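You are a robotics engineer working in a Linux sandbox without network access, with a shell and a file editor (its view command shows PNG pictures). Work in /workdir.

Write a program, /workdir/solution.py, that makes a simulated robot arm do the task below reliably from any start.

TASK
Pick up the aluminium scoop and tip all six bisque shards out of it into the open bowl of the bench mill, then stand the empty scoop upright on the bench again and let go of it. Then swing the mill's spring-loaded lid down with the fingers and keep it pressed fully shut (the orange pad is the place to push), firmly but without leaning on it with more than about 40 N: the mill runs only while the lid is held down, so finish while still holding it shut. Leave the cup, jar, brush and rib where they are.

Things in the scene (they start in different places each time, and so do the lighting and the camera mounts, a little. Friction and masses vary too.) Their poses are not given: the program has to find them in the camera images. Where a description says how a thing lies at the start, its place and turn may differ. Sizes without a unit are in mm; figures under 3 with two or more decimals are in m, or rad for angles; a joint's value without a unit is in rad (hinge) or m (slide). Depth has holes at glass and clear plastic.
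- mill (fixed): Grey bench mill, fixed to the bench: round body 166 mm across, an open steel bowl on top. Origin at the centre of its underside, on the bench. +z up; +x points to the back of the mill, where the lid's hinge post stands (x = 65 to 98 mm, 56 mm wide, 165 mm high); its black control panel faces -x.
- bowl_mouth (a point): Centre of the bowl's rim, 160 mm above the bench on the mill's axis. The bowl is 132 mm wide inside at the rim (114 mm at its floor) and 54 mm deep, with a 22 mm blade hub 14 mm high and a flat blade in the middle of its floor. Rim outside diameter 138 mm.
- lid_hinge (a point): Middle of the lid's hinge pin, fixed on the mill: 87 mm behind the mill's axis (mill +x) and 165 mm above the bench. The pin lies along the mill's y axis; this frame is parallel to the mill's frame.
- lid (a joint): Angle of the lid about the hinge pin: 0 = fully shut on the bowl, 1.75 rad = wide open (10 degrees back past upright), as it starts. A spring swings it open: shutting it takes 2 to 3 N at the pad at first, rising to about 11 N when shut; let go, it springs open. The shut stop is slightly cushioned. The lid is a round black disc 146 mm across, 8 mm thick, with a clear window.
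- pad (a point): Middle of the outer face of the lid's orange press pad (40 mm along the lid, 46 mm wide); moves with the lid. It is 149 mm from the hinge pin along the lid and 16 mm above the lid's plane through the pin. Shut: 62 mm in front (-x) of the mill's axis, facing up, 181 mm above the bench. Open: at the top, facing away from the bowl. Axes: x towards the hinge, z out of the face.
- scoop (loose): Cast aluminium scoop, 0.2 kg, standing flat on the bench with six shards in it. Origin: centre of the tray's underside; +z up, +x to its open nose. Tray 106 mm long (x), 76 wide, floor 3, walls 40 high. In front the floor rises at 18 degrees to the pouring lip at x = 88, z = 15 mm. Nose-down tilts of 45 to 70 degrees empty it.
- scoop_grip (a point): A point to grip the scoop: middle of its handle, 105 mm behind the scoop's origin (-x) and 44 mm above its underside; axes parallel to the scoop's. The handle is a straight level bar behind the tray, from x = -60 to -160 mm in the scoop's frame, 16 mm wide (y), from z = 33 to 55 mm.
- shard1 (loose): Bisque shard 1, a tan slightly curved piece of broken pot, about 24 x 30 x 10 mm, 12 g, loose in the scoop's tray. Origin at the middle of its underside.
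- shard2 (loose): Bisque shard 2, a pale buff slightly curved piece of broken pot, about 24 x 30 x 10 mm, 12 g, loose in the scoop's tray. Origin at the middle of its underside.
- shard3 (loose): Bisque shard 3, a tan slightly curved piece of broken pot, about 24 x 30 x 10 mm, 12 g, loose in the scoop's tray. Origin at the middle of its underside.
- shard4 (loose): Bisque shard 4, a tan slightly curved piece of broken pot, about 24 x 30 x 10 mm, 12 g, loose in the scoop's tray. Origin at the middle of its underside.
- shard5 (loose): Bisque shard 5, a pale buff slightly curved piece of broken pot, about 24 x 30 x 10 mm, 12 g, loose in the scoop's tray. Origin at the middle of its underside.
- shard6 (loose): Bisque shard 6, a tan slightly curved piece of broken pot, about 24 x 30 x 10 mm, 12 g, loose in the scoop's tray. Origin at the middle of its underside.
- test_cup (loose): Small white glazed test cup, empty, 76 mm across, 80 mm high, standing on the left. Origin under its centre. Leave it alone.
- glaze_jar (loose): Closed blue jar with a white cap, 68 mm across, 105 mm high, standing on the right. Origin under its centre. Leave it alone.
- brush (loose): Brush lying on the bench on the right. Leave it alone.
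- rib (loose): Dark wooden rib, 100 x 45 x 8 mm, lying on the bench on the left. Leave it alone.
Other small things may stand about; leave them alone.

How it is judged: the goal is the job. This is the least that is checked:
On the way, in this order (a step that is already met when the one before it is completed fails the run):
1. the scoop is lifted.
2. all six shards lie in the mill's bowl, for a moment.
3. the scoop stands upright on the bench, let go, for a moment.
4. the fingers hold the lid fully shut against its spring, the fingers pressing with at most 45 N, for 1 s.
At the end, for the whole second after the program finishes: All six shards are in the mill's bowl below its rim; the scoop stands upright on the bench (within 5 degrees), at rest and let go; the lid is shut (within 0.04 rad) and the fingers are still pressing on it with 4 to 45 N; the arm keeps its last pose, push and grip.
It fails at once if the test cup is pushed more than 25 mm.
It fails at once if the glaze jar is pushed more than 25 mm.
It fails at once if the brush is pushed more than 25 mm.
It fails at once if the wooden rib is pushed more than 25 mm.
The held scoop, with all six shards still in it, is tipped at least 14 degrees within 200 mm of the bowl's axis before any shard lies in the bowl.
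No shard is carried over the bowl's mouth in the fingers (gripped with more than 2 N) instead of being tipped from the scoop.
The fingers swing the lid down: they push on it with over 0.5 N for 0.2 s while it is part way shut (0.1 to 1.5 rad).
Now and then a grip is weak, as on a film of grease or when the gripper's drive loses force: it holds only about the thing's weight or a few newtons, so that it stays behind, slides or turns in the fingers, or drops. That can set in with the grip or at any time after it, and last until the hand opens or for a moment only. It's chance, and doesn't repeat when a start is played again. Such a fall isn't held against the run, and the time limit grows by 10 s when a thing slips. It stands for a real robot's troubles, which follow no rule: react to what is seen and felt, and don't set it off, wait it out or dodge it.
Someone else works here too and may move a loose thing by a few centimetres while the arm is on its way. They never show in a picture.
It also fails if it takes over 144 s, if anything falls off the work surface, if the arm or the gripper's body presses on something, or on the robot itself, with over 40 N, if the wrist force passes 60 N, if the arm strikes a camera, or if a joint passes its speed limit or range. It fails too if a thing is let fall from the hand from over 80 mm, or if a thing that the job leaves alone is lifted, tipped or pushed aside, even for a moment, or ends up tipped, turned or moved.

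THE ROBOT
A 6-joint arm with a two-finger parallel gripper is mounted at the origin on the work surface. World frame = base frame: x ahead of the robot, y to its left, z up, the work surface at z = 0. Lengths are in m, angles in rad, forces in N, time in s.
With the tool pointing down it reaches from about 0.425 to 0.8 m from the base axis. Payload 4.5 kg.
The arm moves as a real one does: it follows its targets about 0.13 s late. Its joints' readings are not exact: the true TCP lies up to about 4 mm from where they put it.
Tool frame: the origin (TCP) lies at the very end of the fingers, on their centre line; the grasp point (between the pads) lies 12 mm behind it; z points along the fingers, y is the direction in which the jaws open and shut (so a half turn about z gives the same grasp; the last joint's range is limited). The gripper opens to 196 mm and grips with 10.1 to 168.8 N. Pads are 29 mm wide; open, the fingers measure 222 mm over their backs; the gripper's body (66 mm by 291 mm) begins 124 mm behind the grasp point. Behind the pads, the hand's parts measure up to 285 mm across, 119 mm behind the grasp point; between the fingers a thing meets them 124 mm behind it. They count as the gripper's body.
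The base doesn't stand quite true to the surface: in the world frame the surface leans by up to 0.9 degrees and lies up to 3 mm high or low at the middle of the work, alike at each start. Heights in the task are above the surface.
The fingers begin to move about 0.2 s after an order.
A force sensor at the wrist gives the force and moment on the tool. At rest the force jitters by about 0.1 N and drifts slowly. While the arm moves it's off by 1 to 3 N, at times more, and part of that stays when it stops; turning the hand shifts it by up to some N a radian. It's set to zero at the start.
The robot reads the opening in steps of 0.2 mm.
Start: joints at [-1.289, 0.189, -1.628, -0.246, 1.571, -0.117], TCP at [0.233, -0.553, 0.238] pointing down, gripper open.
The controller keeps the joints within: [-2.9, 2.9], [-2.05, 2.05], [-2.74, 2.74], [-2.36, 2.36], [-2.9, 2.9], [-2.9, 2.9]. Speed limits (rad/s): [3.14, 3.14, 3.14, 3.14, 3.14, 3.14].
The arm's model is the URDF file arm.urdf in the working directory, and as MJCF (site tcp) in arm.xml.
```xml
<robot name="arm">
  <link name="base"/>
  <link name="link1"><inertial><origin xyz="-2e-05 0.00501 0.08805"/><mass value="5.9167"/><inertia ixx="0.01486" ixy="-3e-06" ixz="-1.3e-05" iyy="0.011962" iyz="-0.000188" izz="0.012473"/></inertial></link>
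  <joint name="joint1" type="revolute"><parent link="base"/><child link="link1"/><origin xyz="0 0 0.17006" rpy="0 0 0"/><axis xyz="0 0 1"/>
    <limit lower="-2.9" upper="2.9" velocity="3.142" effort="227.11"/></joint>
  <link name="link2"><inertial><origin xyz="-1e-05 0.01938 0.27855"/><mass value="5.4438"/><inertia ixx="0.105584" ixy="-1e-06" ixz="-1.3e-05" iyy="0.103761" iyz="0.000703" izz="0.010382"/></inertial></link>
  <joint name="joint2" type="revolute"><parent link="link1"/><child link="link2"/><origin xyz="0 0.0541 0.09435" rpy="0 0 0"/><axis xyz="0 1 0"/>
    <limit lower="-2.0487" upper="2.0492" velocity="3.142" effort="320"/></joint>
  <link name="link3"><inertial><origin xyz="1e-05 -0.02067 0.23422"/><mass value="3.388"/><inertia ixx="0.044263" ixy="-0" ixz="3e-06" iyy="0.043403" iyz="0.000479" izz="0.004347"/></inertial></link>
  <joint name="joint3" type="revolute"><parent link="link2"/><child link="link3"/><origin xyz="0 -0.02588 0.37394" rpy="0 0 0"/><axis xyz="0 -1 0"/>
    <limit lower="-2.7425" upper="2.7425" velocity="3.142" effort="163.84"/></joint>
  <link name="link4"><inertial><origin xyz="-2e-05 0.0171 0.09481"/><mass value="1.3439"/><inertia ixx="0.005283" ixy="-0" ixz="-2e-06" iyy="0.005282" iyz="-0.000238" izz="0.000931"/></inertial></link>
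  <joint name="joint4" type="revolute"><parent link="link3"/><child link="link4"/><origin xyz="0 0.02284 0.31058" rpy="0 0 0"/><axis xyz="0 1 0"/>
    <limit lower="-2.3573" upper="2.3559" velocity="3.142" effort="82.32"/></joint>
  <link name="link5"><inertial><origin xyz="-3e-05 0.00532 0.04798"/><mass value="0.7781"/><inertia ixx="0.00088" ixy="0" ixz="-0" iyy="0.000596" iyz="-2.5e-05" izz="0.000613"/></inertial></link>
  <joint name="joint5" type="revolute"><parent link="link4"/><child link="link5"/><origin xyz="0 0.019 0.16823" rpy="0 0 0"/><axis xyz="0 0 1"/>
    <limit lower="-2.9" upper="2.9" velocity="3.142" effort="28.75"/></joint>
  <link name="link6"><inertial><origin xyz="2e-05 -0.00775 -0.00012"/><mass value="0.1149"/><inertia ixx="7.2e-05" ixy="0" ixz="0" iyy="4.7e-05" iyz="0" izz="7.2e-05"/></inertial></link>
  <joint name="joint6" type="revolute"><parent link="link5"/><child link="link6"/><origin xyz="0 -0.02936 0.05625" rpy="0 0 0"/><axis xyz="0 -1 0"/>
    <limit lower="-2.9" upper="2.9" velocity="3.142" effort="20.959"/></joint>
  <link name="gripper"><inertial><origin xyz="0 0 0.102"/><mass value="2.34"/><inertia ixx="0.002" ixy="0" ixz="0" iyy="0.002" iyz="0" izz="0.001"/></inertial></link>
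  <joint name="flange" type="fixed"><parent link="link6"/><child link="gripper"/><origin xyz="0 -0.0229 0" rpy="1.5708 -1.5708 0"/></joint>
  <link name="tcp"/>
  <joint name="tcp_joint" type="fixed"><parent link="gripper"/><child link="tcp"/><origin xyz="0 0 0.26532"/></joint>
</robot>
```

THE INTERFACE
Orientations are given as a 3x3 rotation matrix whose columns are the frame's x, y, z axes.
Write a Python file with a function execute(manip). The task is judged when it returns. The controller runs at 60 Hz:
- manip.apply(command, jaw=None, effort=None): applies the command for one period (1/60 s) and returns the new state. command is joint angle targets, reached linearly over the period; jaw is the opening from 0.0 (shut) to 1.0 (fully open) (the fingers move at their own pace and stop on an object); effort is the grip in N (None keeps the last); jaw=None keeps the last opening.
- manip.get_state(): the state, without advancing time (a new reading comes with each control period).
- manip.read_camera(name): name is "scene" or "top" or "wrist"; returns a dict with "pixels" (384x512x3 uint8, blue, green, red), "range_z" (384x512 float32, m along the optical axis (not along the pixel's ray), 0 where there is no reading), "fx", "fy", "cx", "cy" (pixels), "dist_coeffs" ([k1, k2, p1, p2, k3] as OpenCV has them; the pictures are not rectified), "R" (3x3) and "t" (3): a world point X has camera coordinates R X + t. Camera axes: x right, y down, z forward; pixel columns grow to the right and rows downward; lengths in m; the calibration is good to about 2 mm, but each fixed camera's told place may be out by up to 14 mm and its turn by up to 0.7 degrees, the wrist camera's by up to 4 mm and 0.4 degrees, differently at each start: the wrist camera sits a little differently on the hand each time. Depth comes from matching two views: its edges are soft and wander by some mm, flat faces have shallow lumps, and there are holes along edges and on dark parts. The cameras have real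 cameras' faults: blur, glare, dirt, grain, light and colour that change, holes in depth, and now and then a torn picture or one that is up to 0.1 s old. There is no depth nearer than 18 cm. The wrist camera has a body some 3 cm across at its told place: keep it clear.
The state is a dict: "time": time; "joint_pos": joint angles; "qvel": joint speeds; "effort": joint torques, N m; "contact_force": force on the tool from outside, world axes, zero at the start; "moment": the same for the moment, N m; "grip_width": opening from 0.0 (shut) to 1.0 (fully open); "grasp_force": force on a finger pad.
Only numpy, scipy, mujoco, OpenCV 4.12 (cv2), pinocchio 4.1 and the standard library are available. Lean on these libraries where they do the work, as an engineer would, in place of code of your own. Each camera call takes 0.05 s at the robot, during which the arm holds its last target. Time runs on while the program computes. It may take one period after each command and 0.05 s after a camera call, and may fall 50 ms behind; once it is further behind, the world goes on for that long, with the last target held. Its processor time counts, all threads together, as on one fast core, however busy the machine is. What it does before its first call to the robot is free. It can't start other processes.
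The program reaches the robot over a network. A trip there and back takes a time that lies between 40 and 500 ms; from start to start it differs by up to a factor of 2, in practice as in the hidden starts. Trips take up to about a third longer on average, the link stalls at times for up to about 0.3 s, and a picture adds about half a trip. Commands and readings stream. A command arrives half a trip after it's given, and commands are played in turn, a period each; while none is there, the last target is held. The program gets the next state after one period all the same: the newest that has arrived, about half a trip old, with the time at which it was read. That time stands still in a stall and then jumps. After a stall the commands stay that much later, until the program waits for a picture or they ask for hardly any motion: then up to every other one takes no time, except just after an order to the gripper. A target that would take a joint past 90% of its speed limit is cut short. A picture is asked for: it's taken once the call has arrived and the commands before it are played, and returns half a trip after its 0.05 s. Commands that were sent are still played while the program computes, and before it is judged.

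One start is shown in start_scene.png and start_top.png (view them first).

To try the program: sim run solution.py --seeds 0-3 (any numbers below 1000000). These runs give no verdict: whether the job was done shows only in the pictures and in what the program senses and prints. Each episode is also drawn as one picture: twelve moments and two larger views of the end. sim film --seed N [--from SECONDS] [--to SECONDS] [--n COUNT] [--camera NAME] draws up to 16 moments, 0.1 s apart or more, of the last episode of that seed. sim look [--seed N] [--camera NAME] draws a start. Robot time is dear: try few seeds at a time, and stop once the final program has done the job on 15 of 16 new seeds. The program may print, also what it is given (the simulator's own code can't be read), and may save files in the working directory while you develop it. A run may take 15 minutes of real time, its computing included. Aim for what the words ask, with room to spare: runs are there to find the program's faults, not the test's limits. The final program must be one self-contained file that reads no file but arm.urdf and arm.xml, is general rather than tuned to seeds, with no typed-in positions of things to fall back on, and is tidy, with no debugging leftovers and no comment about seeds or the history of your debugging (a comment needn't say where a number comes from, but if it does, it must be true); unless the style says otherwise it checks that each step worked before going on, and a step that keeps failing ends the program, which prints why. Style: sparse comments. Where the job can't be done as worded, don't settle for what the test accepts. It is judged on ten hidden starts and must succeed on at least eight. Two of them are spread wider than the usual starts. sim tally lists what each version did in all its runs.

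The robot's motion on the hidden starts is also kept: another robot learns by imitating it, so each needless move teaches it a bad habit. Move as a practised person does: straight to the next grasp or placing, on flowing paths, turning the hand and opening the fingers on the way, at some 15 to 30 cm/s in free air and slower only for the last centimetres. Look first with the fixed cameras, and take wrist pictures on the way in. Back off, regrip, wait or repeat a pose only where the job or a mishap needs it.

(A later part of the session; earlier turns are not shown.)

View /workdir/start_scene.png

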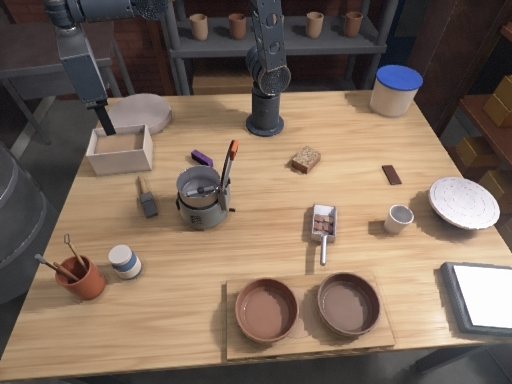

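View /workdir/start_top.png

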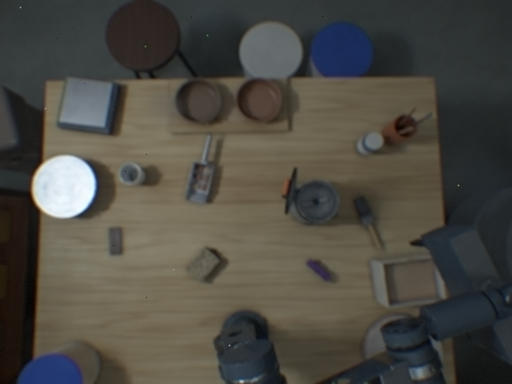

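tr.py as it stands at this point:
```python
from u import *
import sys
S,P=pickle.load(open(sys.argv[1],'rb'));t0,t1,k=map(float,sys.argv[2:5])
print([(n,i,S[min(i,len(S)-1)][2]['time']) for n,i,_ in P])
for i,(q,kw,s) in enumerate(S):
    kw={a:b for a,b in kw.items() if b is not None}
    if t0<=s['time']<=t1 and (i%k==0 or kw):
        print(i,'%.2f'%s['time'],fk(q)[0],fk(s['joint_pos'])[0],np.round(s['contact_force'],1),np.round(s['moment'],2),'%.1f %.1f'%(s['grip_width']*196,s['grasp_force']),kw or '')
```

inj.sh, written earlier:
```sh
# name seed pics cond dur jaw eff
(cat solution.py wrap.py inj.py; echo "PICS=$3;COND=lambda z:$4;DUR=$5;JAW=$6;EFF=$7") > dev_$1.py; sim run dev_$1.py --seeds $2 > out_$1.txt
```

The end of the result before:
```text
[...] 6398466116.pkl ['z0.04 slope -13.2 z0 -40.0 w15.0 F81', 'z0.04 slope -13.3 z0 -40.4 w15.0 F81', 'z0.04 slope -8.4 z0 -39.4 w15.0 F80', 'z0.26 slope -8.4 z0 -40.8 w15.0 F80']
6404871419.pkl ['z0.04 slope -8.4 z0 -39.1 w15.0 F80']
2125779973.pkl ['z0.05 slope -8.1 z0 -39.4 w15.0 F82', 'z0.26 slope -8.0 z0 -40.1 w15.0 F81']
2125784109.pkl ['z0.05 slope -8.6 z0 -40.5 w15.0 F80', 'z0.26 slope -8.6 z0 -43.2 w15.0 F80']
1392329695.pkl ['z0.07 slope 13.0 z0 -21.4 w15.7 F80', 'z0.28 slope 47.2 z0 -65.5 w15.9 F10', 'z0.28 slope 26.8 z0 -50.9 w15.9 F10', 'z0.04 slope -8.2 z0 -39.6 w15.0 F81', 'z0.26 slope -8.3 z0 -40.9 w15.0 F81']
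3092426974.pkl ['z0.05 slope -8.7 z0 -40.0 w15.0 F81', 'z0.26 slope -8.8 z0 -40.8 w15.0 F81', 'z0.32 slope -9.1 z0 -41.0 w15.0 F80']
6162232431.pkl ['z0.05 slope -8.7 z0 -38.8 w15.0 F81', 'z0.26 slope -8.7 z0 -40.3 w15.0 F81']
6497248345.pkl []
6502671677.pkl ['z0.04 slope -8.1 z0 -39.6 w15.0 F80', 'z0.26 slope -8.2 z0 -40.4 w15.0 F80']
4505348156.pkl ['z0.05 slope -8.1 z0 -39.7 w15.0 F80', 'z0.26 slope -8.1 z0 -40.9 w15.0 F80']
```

```bash
cd /workdir && sim run solution.py --seeds 112-115; cat > ends.py <<'E'
import sys,glob,cv2,numpy as np
ims=[]
for s in sys.argv[1:]:
    f=max(glob.glob(f'pics/film_*_{s}.png'),key=lambda p:int(p.split('_')[1]));im=cv2.imread(f)[675:]
    im=cv2.resize(im,None,fx=.8,fy=.8);cv2.putText(im,s,(10,50),0,1,(0,0,255),2);ims.append(im)
while len(ims)%2:ims.append(ims[0]*0)
cv2.imwrite('m.png',np.vstack([np.hstack(ims[i:i+2]) for i in range(0,len(ims),2)]))
E
python3 ends.py 108 111 112 113 114 115
```

View /workdir/m.png

```text
seed 112: ran (30.52 s, 0.32 s of it while the program computed)
  peaks (forces smoothed over 0.04 s; joint_speed as a share of its limit): {'wrist_N': 24.22, 'joint_speed': 0.36}
  printed:
    Done: the lid is held shut with 22 N.
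seed 113: ran (30.12 s, 0.37 s of it while the program computed)
  peaks (forces smoothed over 0.04 s; joint_speed as a share of its limit): {'wrist_N': 26.24, 'joint_speed': 0.41}
  printed:
    Done: the lid is held shut with 24 N.
seed 114: ran (33.38 s, 0.64 s of it while the program computed)
  peaks (forces smoothed over 0.04 s; joint_speed as a share of its limit): {'wrist_N': 31.51, 'joint_speed': 0.51}
  printed:
    Done: the lid is held shut with 31 N.
seed 115: ran (29.73 s, 0.82 s of it while the program computed)
  peaks (forces smoothed over 0.04 s; joint_speed as a share of its limit): {'wrist_N': 35.45, 'joint_speed': 0.41}
  printed:
    Done: the lid is held shut with 28 N.
seed 112 drawn, picture: /workdir/pics/film_59_112.png
seed 113 drawn, picture: /workdir/pics/film_59_113.png
seed 114 drawn, picture: /workdir/pics/film_59_114.png
seed 115 drawn, picture: /workdir/pics/film_59_115.png
4 run
```

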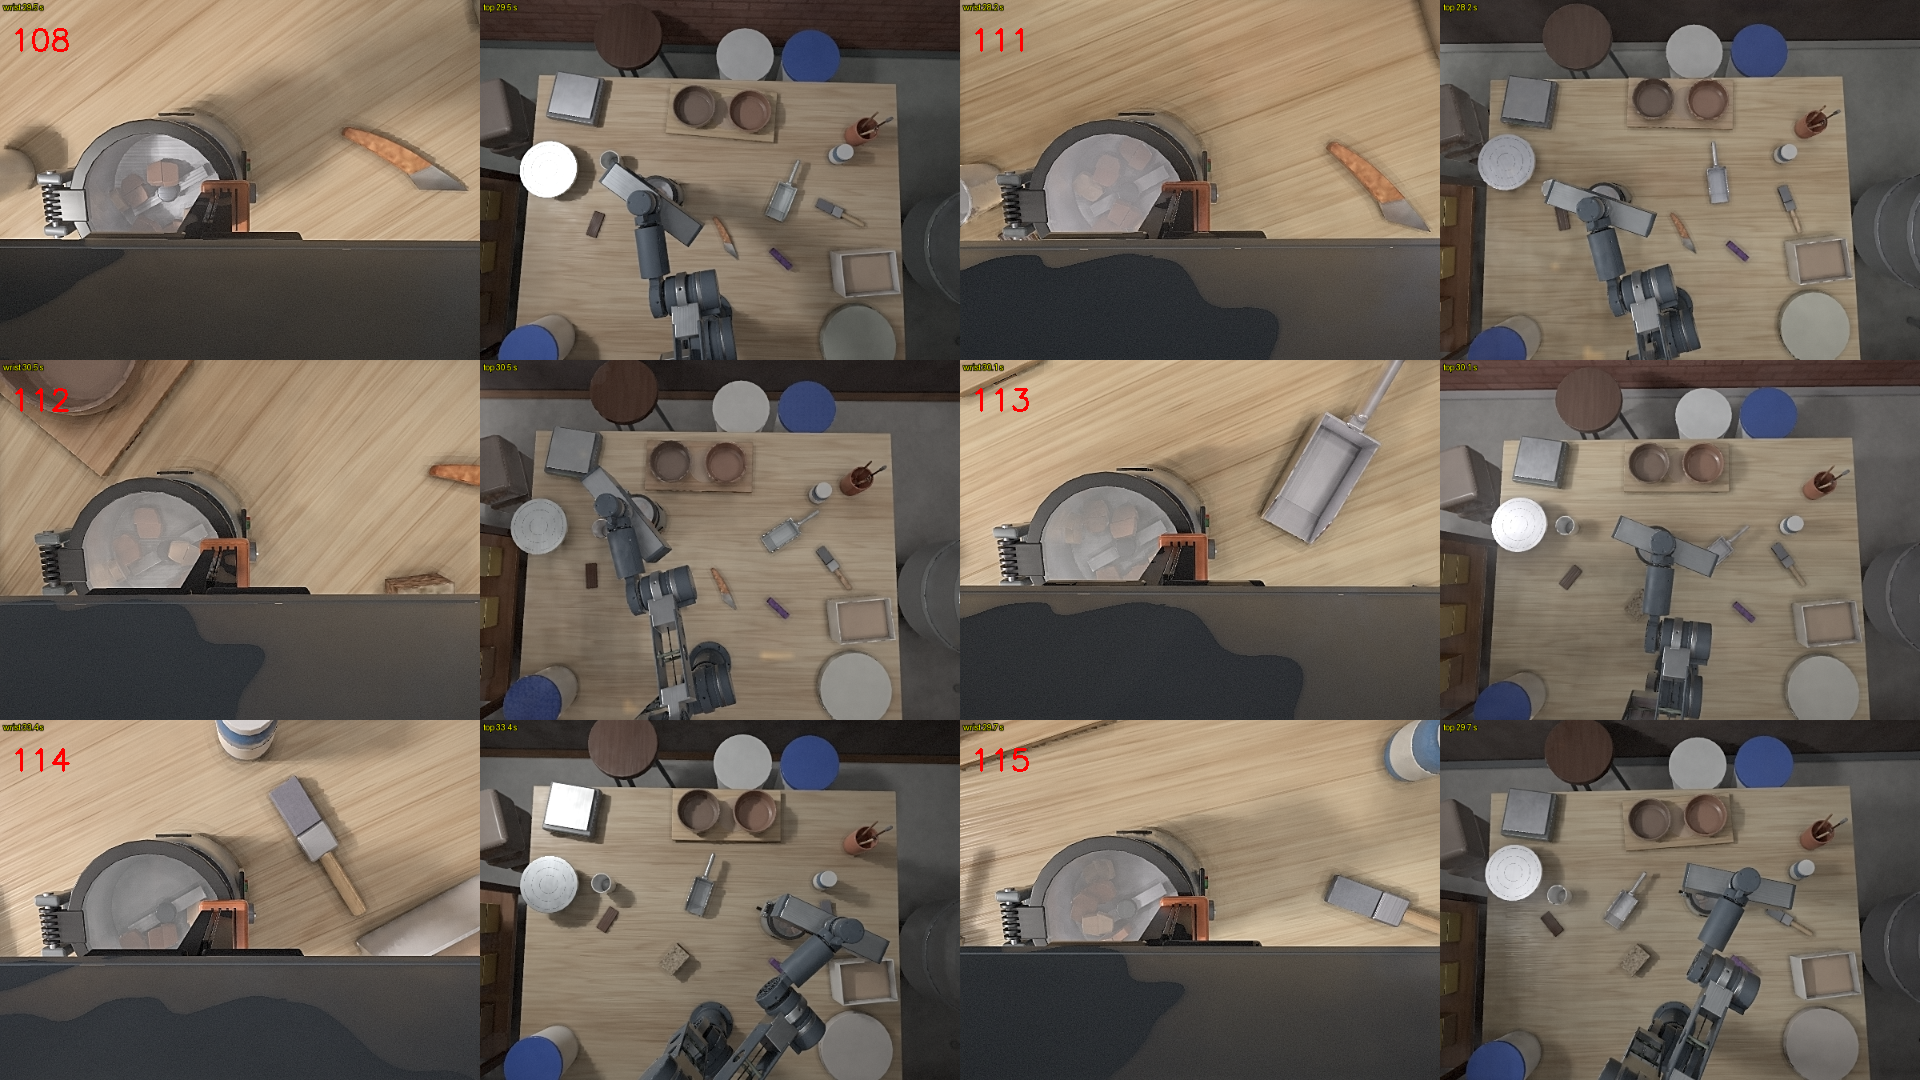

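```bash
cd /workdir && sim run solution.py --seeds 116-119; python3 ends.py 116 117 118 119
```

View /workdir/m.png

```text
seed 116: ran (33.46 s, 0.33 s of it while the program computed)
  peaks (forces smoothed over 0.04 s; joint_speed as a share of its limit): {'wrist_N': 22.95, 'joint_speed': 0.44}
  printed:
    Done: the lid is held shut with 21 N.
seed 117: ran (32.62 s, 0.36 s of it while the program computed)
  peaks (forces smoothed over 0.04 s; joint_speed as a share of its limit): {'wrist_N': 27.44, 'joint_speed': 0.38}
  printed:
    Done: the lid is held shut with 28 N.
seed 118: ran (34.65 s, 0.47 s of it while the program computed)
  peaks (forces smoothed over 0.04 s; joint_speed as a share of its limit): {'wrist_N': 27.97, 'joint_speed': 0.36}
  printed:
    Done: the lid is held shut with 28 N.
seed 119: ran (12.06 s, 0.53 s of it while the program computed)
  peaks (forces smoothed over 0.04 s; joint_speed as a share of its limit): {'wrist_N': 36.52, 'joint_speed': 0.17}
  printed:
    Recovering: the grip is weak
    Recovering: the scoop slipped or was knocked on the way down
    Recovering: the scoop slipped or was knocked on the way down
    Recovering: the scoop slipped or was knocked on the way down
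    Stopped: the scoop could not be put down
seed 116 drawn, picture: /workdir/pics/film_63_116.png
seed 117 drawn, picture: /workdir/pics/film_63_117.png
seed 118 drawn, picture: /workdir/pics/film_63_118.png
seed 119 drawn, picture: /workdir/pics/film_63_119.png
4 run
```

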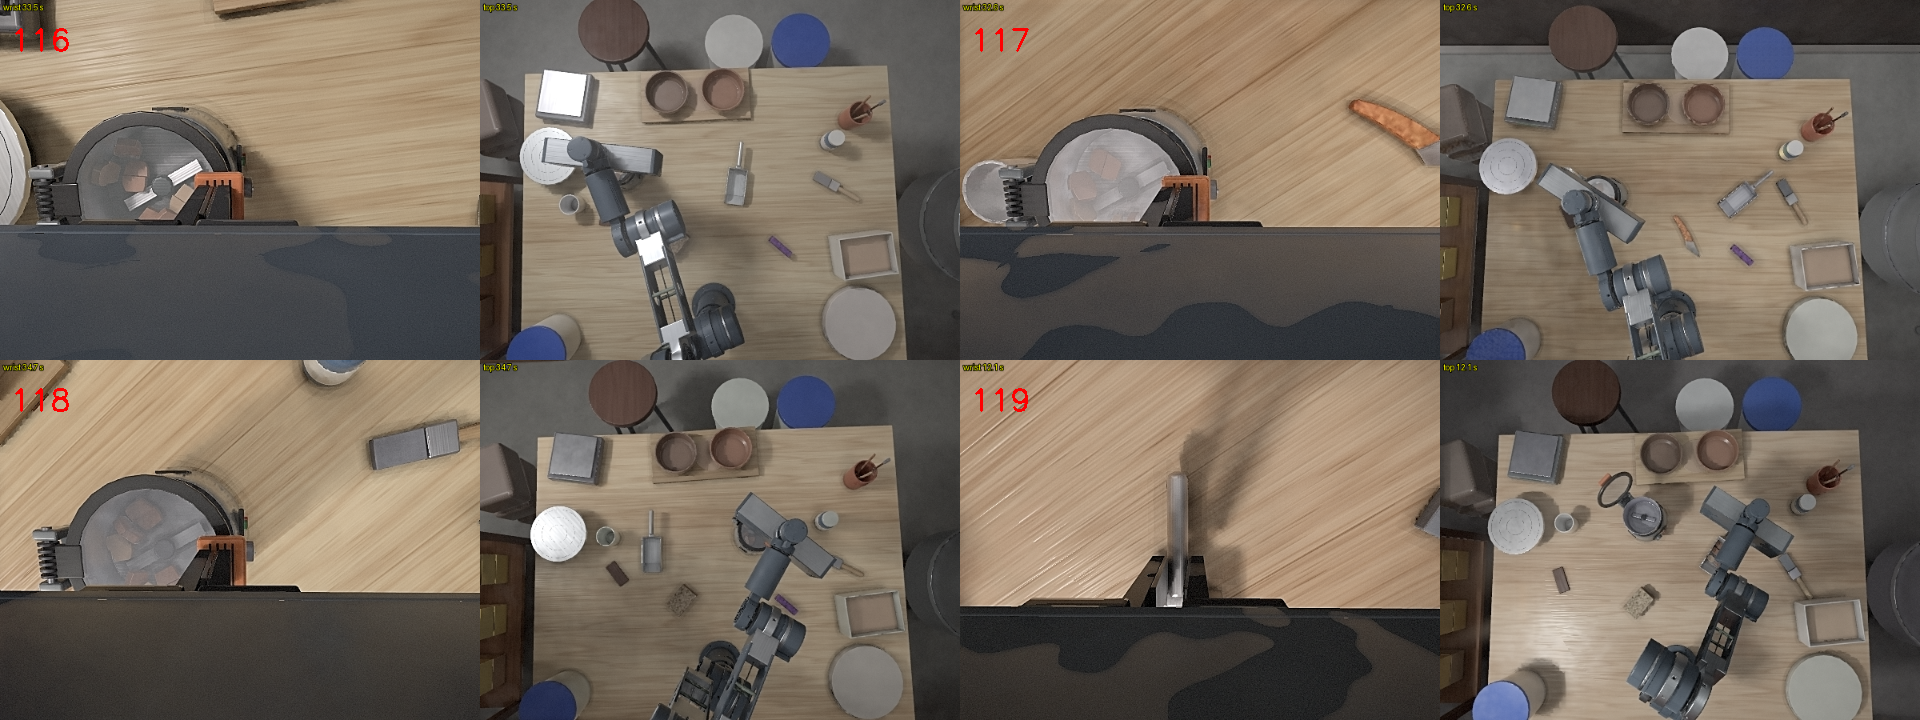

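```bash
cd /workdir && sim film --seed 119 --from 6 --to 12 --n 16 --camera wrist; sim film --seed 119 --from 6 --to 12 --n 16 --camera scene
```

```text
picture: /workdir/pics/part_6_119.png
picture: /workdir/pics/part_7_119.png
```

View /workdir/pics/part_6_119.png

View /workdir/pics/part_7_119.png

```bash
cd /workdir && cat inj.sh inj.py; python3 tr.py d/run_1799223823594496502.pkl 7 13 6 | cut -c1-170
```

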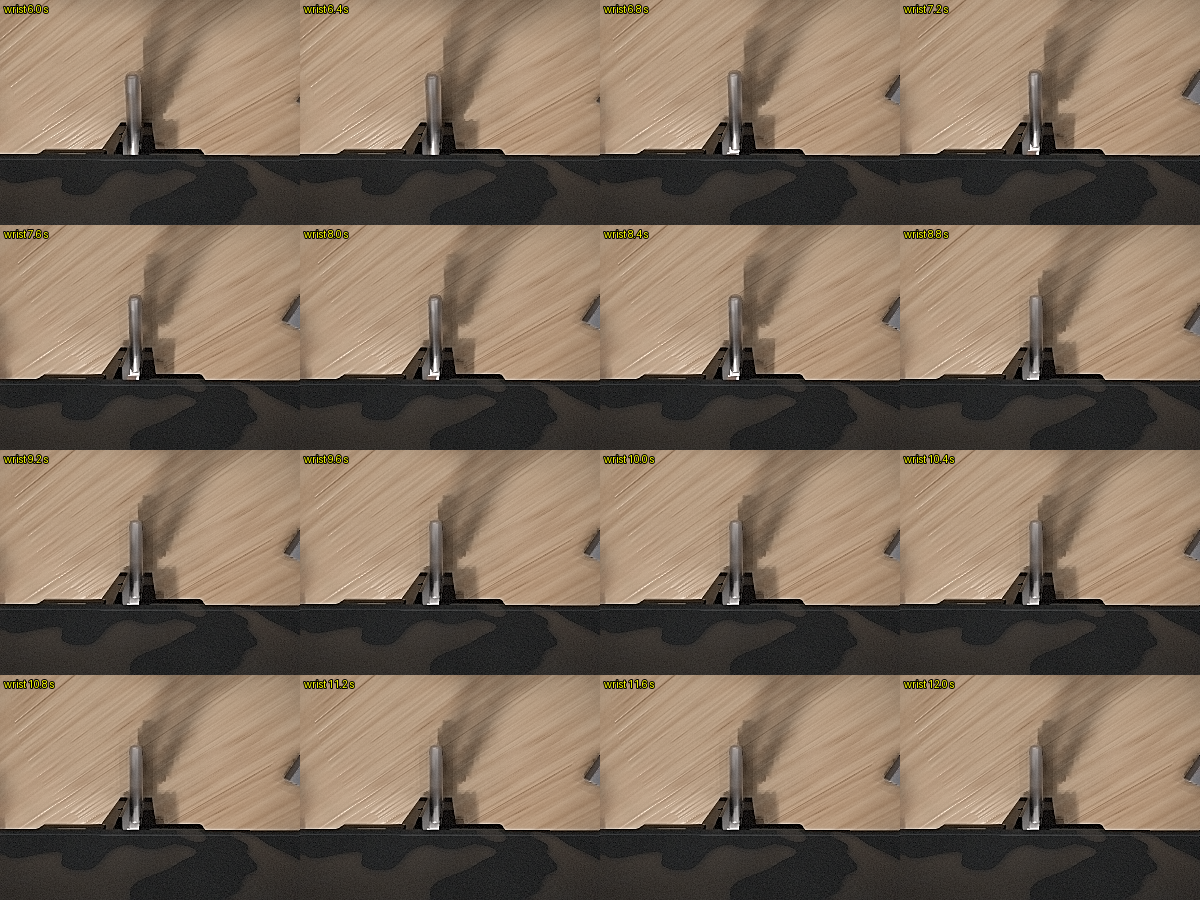

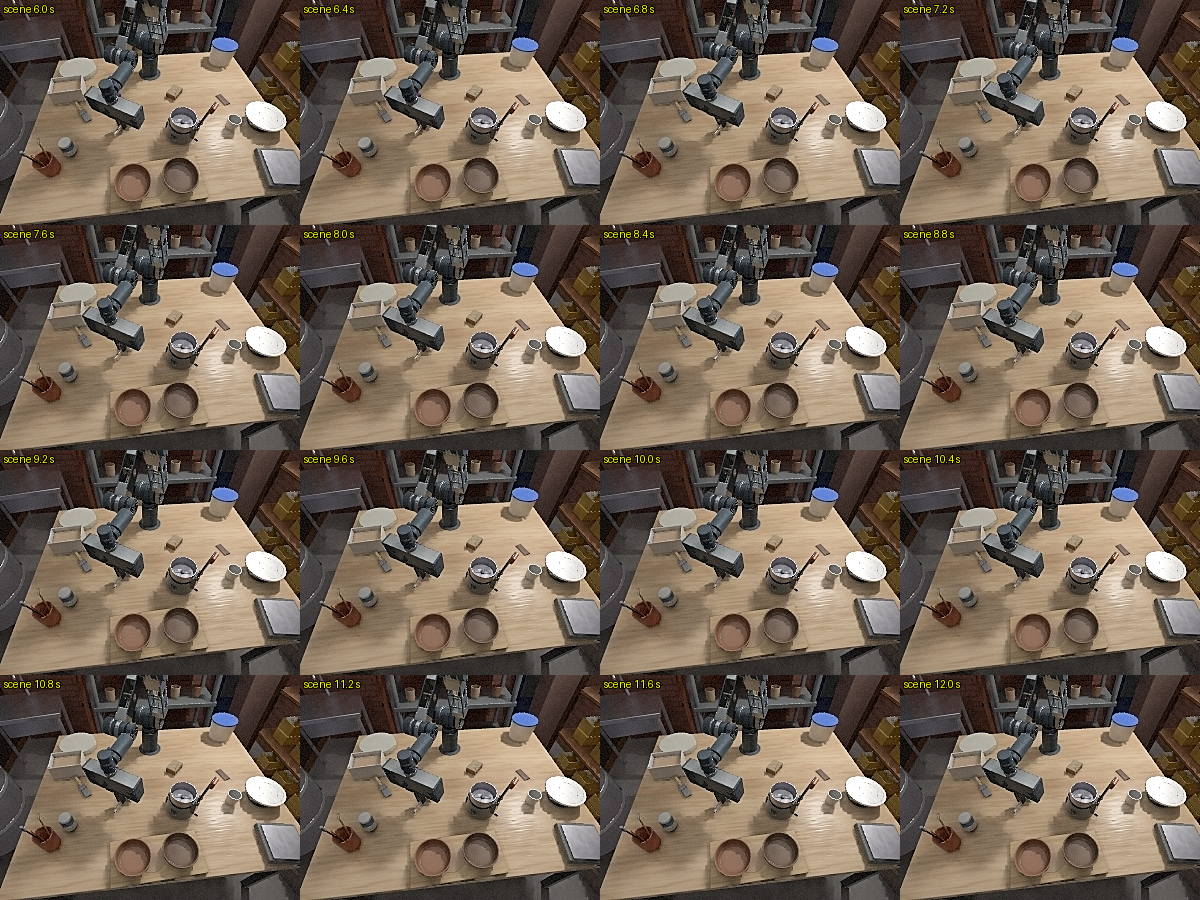

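```text
# name seed pics cond dur jaw eff
(cat solution.py wrap.py inj.py; echo "PICS=$3;COND=lambda z:$4;DUR=$5;JAW=$6;EFF=$7") > dev_$1.py; sim run dev_$1.py --seeds $2 > out_$1.txt

class _Inj(_Log):
    n=None;done=False;left=0
    def apply(s,q,jaw=None,effort=None):
        if effort==GRIP_FORCE and s.n is None:s.n=0
        z=KIN.forward(q)[2,3];pics=sum(1 for p in s.P if p[0]=='wrist')
        if s.left>0:
            s.left-=1
            if jaw is not None and jaw>.1:s.left=0
            elif s.left==0:jaw,effort=0.,GRIP_FORCE
            else:effort=None
        elif not s.done and s.n is not None and pics==PICS and COND(z):
            s.done=True;s.left=int(DUR*60);jaw=None if JAW is None else JAW/.196;effort=EFF;print('INJECT',s.S[-1][2]['time'],z)
        return _Log.apply(s,q,jaw=jaw,effort=effort)
_Log0=_Log
def execute(m):
    np.set_printoptions(precision=4,suppress=True,linewidth=150)
    l=_Inj(m);f=f'd/run_{_t.time_ns()}.pkl';print(f)
    try:_execute(l)
    except Exception:print(_tb.format_exc())
    finally:_p.dump((l.S,l.P),open(f,'wb'))
[('top', 0, 0.7333), ('top', 143, 3.9167), ('wrist', 150, 4.825), ('wrist', 336, 8.8667), ('wrist', 344, 9.8167), ('wrist', 410, 11.725), ('wrist', 499, 14.025), ('wrist'
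276 7.04 [ 0.6484 -0.2292  0.0169] [ 0.6485 -0.2292  0.0171] [-0.4  0.1  0.1] [-0.2  -0.33 -0.02] 58.6 0.0 
282 7.13 [ 0.6484 -0.2292  0.0169] [ 0.6485 -0.2292  0.017 ] [-0.4  0.1  0. ] [-0.19 -0.34  0.  ] 38.4 0.0 
288 7.25 [ 0.6484 -0.2292  0.0169] [ 0.6484 -0.2292  0.017 ] [-1.5 -0.9  0.6] [-0.44 -0.22  0.04] 15.2 82.5 
294 7.34 [ 0.6484 -0.2292  0.017 ] [ 0.6484 -0.2292  0.017 ] [-0.3  0.1  0.1] [-0.26 -0.41 -0.01] 15.2 82.5 
300 7.42 [ 0.6484 -0.2292  0.0182] [ 0.6484 -0.2292  0.017 ] [-0.4  0.3  0.1] [-0.26 -0.41 -0.  ] 15.2 82.5 
303 7.47 [ 0.6484 -0.2292  0.0205] [ 0.6484 -0.2292  0.017 ] [-0.3  0.1  0.2] [-0.25 -0.4   0.01] 15.2 82.5 {'jaw': 0.08163265306122448, 'effort': 10.1}
306 7.54 [ 0.6484 -0.2292  0.0246] [ 0.6484 -0.2292  0.017 ] [-0.3  0.2  0.2] [-0.27 -0.43  0.01] 15.2 82.5 
312 7.65 [ 0.6485 -0.2292  0.0361] [ 0.6484 -0.2292  0.017 ] [-0.4  0.2  0.1] [-0.25 -0.41  0.  ] 15.2 82.5 
318 7.74 [ 0.6484 -0.2292  0.0445] [ 0.6484 -0.2292  0.017 ] [-0.3  0.2  0.2] [-0.26 -0.4   0.  ] 15.2 82.5 
324 7.85 [ 0.6484 -0.2292  0.0468] [ 0.6484 -0.2292  0.017 ] [-0.4  0.3  0.2] [-0.27 -0.41 -0.01] 15.2 82.5 
330 7.94 [ 0.6484 -0.2292  0.0469] [ 0.6484 -0.2292  0.017 ] [-0.4  0.2  0.2] [-0.25 -0.42 -0.  ] 15.2 82.5 
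336 8.87 [ 0.6484 -0.2292  0.0469] [ 0.6483 -0.2291  0.0467] [-0.4  0.4  0. ] [-0.16 -0.37 -0.01] 16.1 0.1 
342 8.97 [ 0.6484 -0.2292  0.0469] [ 0.6483 -0.2291  0.0467] [-0.4  0.4 -0. ] [-0.15 -0.36 -0.02] 16.1 0.1 
348 9.88 [ 0.6484 -0.2292  0.0469] [ 0.6484 -0.2292  0.0469] [-0.4  0.1 -0. ] [-0.17 -0.33 -0.01] 16.1 0.0 
354 9.98 [ 0.6482 -0.2291  0.0459] [ 0.6484 -0.2292  0.047 ] [-0.4  0.  -0.1] [-0.16 -0.35 -0.  ] 16.1 0.0 
360 10.08 [ 0.6473 -0.2286  0.0418] [ 0.6484 -0.2292  0.047 ] [-0.4  0.1  0. ] [-0.17 -0.34 -0.01] 16.1 0.0 
366 10.18 [ 0.6458 -0.2278  0.035 ] [ 0.6484 -0.2292  0.047 ] [-0.4  0.2  0. ] [-0.17 -0.32  0.  ] 16.1 0.0 
372 10.28 [ 0.6446 -0.2272  0.0293] [ 0.6484 -0.2292  0.0469] [-0.5  0.   0.1] [-0.17 -0.34 -0.02] 16.1 0.0 
378 10.37 [ 0.6441 -0.2269  0.0273] [ 0.6484 -0.2292  0.047 ] [-0.6  0.2 -0. ] [-0.16 -0.32 -0.01] 16.1 0.0 
384 10.48 [ 0.644  -0.2269  0.0271] [ 0.6484 -0.2292  0.047 ] [-0.5  0.2  0.1] [-0.16 -0.32 -0.01] 16.1 0.0 
385 10.50 [ 0.644  -0.2269  0.0271] [ 0.6484 -0.2292  0.047 ] [-0.7  0.2 -0.1] [-0.17 -0.3  -0.01] 16.1 0.0 {'jaw': 0.3061224489795918}
390 10.57 [ 0.644  -0.2269  0.0271] [ 0.6486 -0.2293  0.0468] [-0.2 -0.2  0.7] [-0.21 -0.34 -0.02] 16.1 0.0 
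396 10.68 [ 0.644  -0.2269  0.0271] [ 0.6483 -0.2291  0.0441] [-0.2 -0.   1.1] [-0.1  -0.38 -0.04] 16.1 0.2 
402 10.78 [ 0.644  -0.2269  0.0271] [ 0.6489 -0.2295  0.0407] [ 3.  -2.6 20.2] [-0.33 -0.37  0.01] 16.1 9.6 
408 10.88 [ 0.644  -0.2269  0.0271] [ 0.6458 -0.228   0.0327] [ 0.  -0.3  0. ] [-0.3  -0.53 -0.01] 16.1 0.7 
410 11.72 [ 0.644  -0.2269  0.0271] [ 0.6439 -0.2267  0.0268] [-0.4 -0.1  0.4] [-0.19 -0.31 -0.02] 60.0 0.0 {'jaw': 0.3061224489795918}
414 11.79 [ 0.644  -0.2269  0.0271] [ 0.6439 -0.2267  0.0268] [-0.5 -0.1  0.3] [-0.18 -0.31  0.  ] 60.0 0.0 
420 11.88 [ 0.644  -0.2269  0.0271] [ 0.6439 -0.2267  0.0268] [-0.5  0.1  0.4] [-0.19 -0.32  0.  ] 60.0 0.0 
426 11.96 [ 0.644  -0.2269  0.0271] [ 0.6439 -0.2267  0.0268] [-0.4 -0.1  0.2] [-0.19 -0.31  0.  ] 60.0 0.0 
432 12.09 [ 0.644  -0.2269  0.0271] [ 0.6439 -0.2267  0.0268] [-0.5 -0.   0.3] [-0.18 -0.31 -0.  ] 60.0 0.0 
438 12.19 [ 0.644  -0.2269  0.0273] [ 0.6439 -0.2267  0.0268] [-0.4  0.   0.3] [-0.18 -0.31 -0.  ] 60.0 0.0 
444 12.28 [ 0.6441 -0.2269  0.0304] [ 0.6439 -0.2268  0.0268] [-0.5 -0.1  0.2] [-0.2  -0.32 -0.01] 60.0 0.0 
450 12.38 [ 0.6442 -0.227   0.0417] [ 0.6439 -0.2267  0.0268] [-0.5 -0.2  0.4] [-0.19 -0.33 -0.01] 60.0 0.0 
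456 12.47 [ 0.6443 -0.227   0.0602] [ 0.6439 -0.2267  0.0268] [-0.6 -0.1  0.2] [-0.19 -0.31  0.  ] 60.0 0.0 
461 12.57 [ 0.6445 -0.2271  0.0788] [ 0.6439 -0.2267  0.0268] [-0.5 -0.1  0.3] [-0.19 -0.33  0.  ] 60.0 0.0 {'jaw': 0.5612244897959183, 'effort': 25.0}
462 12.58 [ 0.6445 -0.2271  0.0829] [ 0.6439 -0.2267  0.0268] [-0.5 -0.1  0.3] [-0.19 -0.3   0.01] 60.0 0.0 
468 12.68 [ 0.6451 -0.2274  0.108 ] [ 0.6439 -0.2267  0.0268] [-0.5  0.   0.2] [-0.2 -0.3 -0. ] 60.0 0.0 
474 12.79 [ 0.6458 -0.2277  0.1259] [ 0.6441 -0.2268  0.027 ] [-0.4 -0.2  0.4] [-0.2  -0.33 -0.  ] 60.0 0.0 
480 12.88 [ 0.6463 -0.228   0.1288] [ 0.6436 -0.2266  0.028 ] [-0.9  0.2 -1.5] [-0.21 -0.33 -0.01] 60.0 0.0 
486 12.97 [ 0.6464 -0.228   0.1272] [ 0.6433 -0.2264  0.0347] [-0.7 -0.  -2.3] [-0.2  -0.34 -0.01] 60.0 0.0
```

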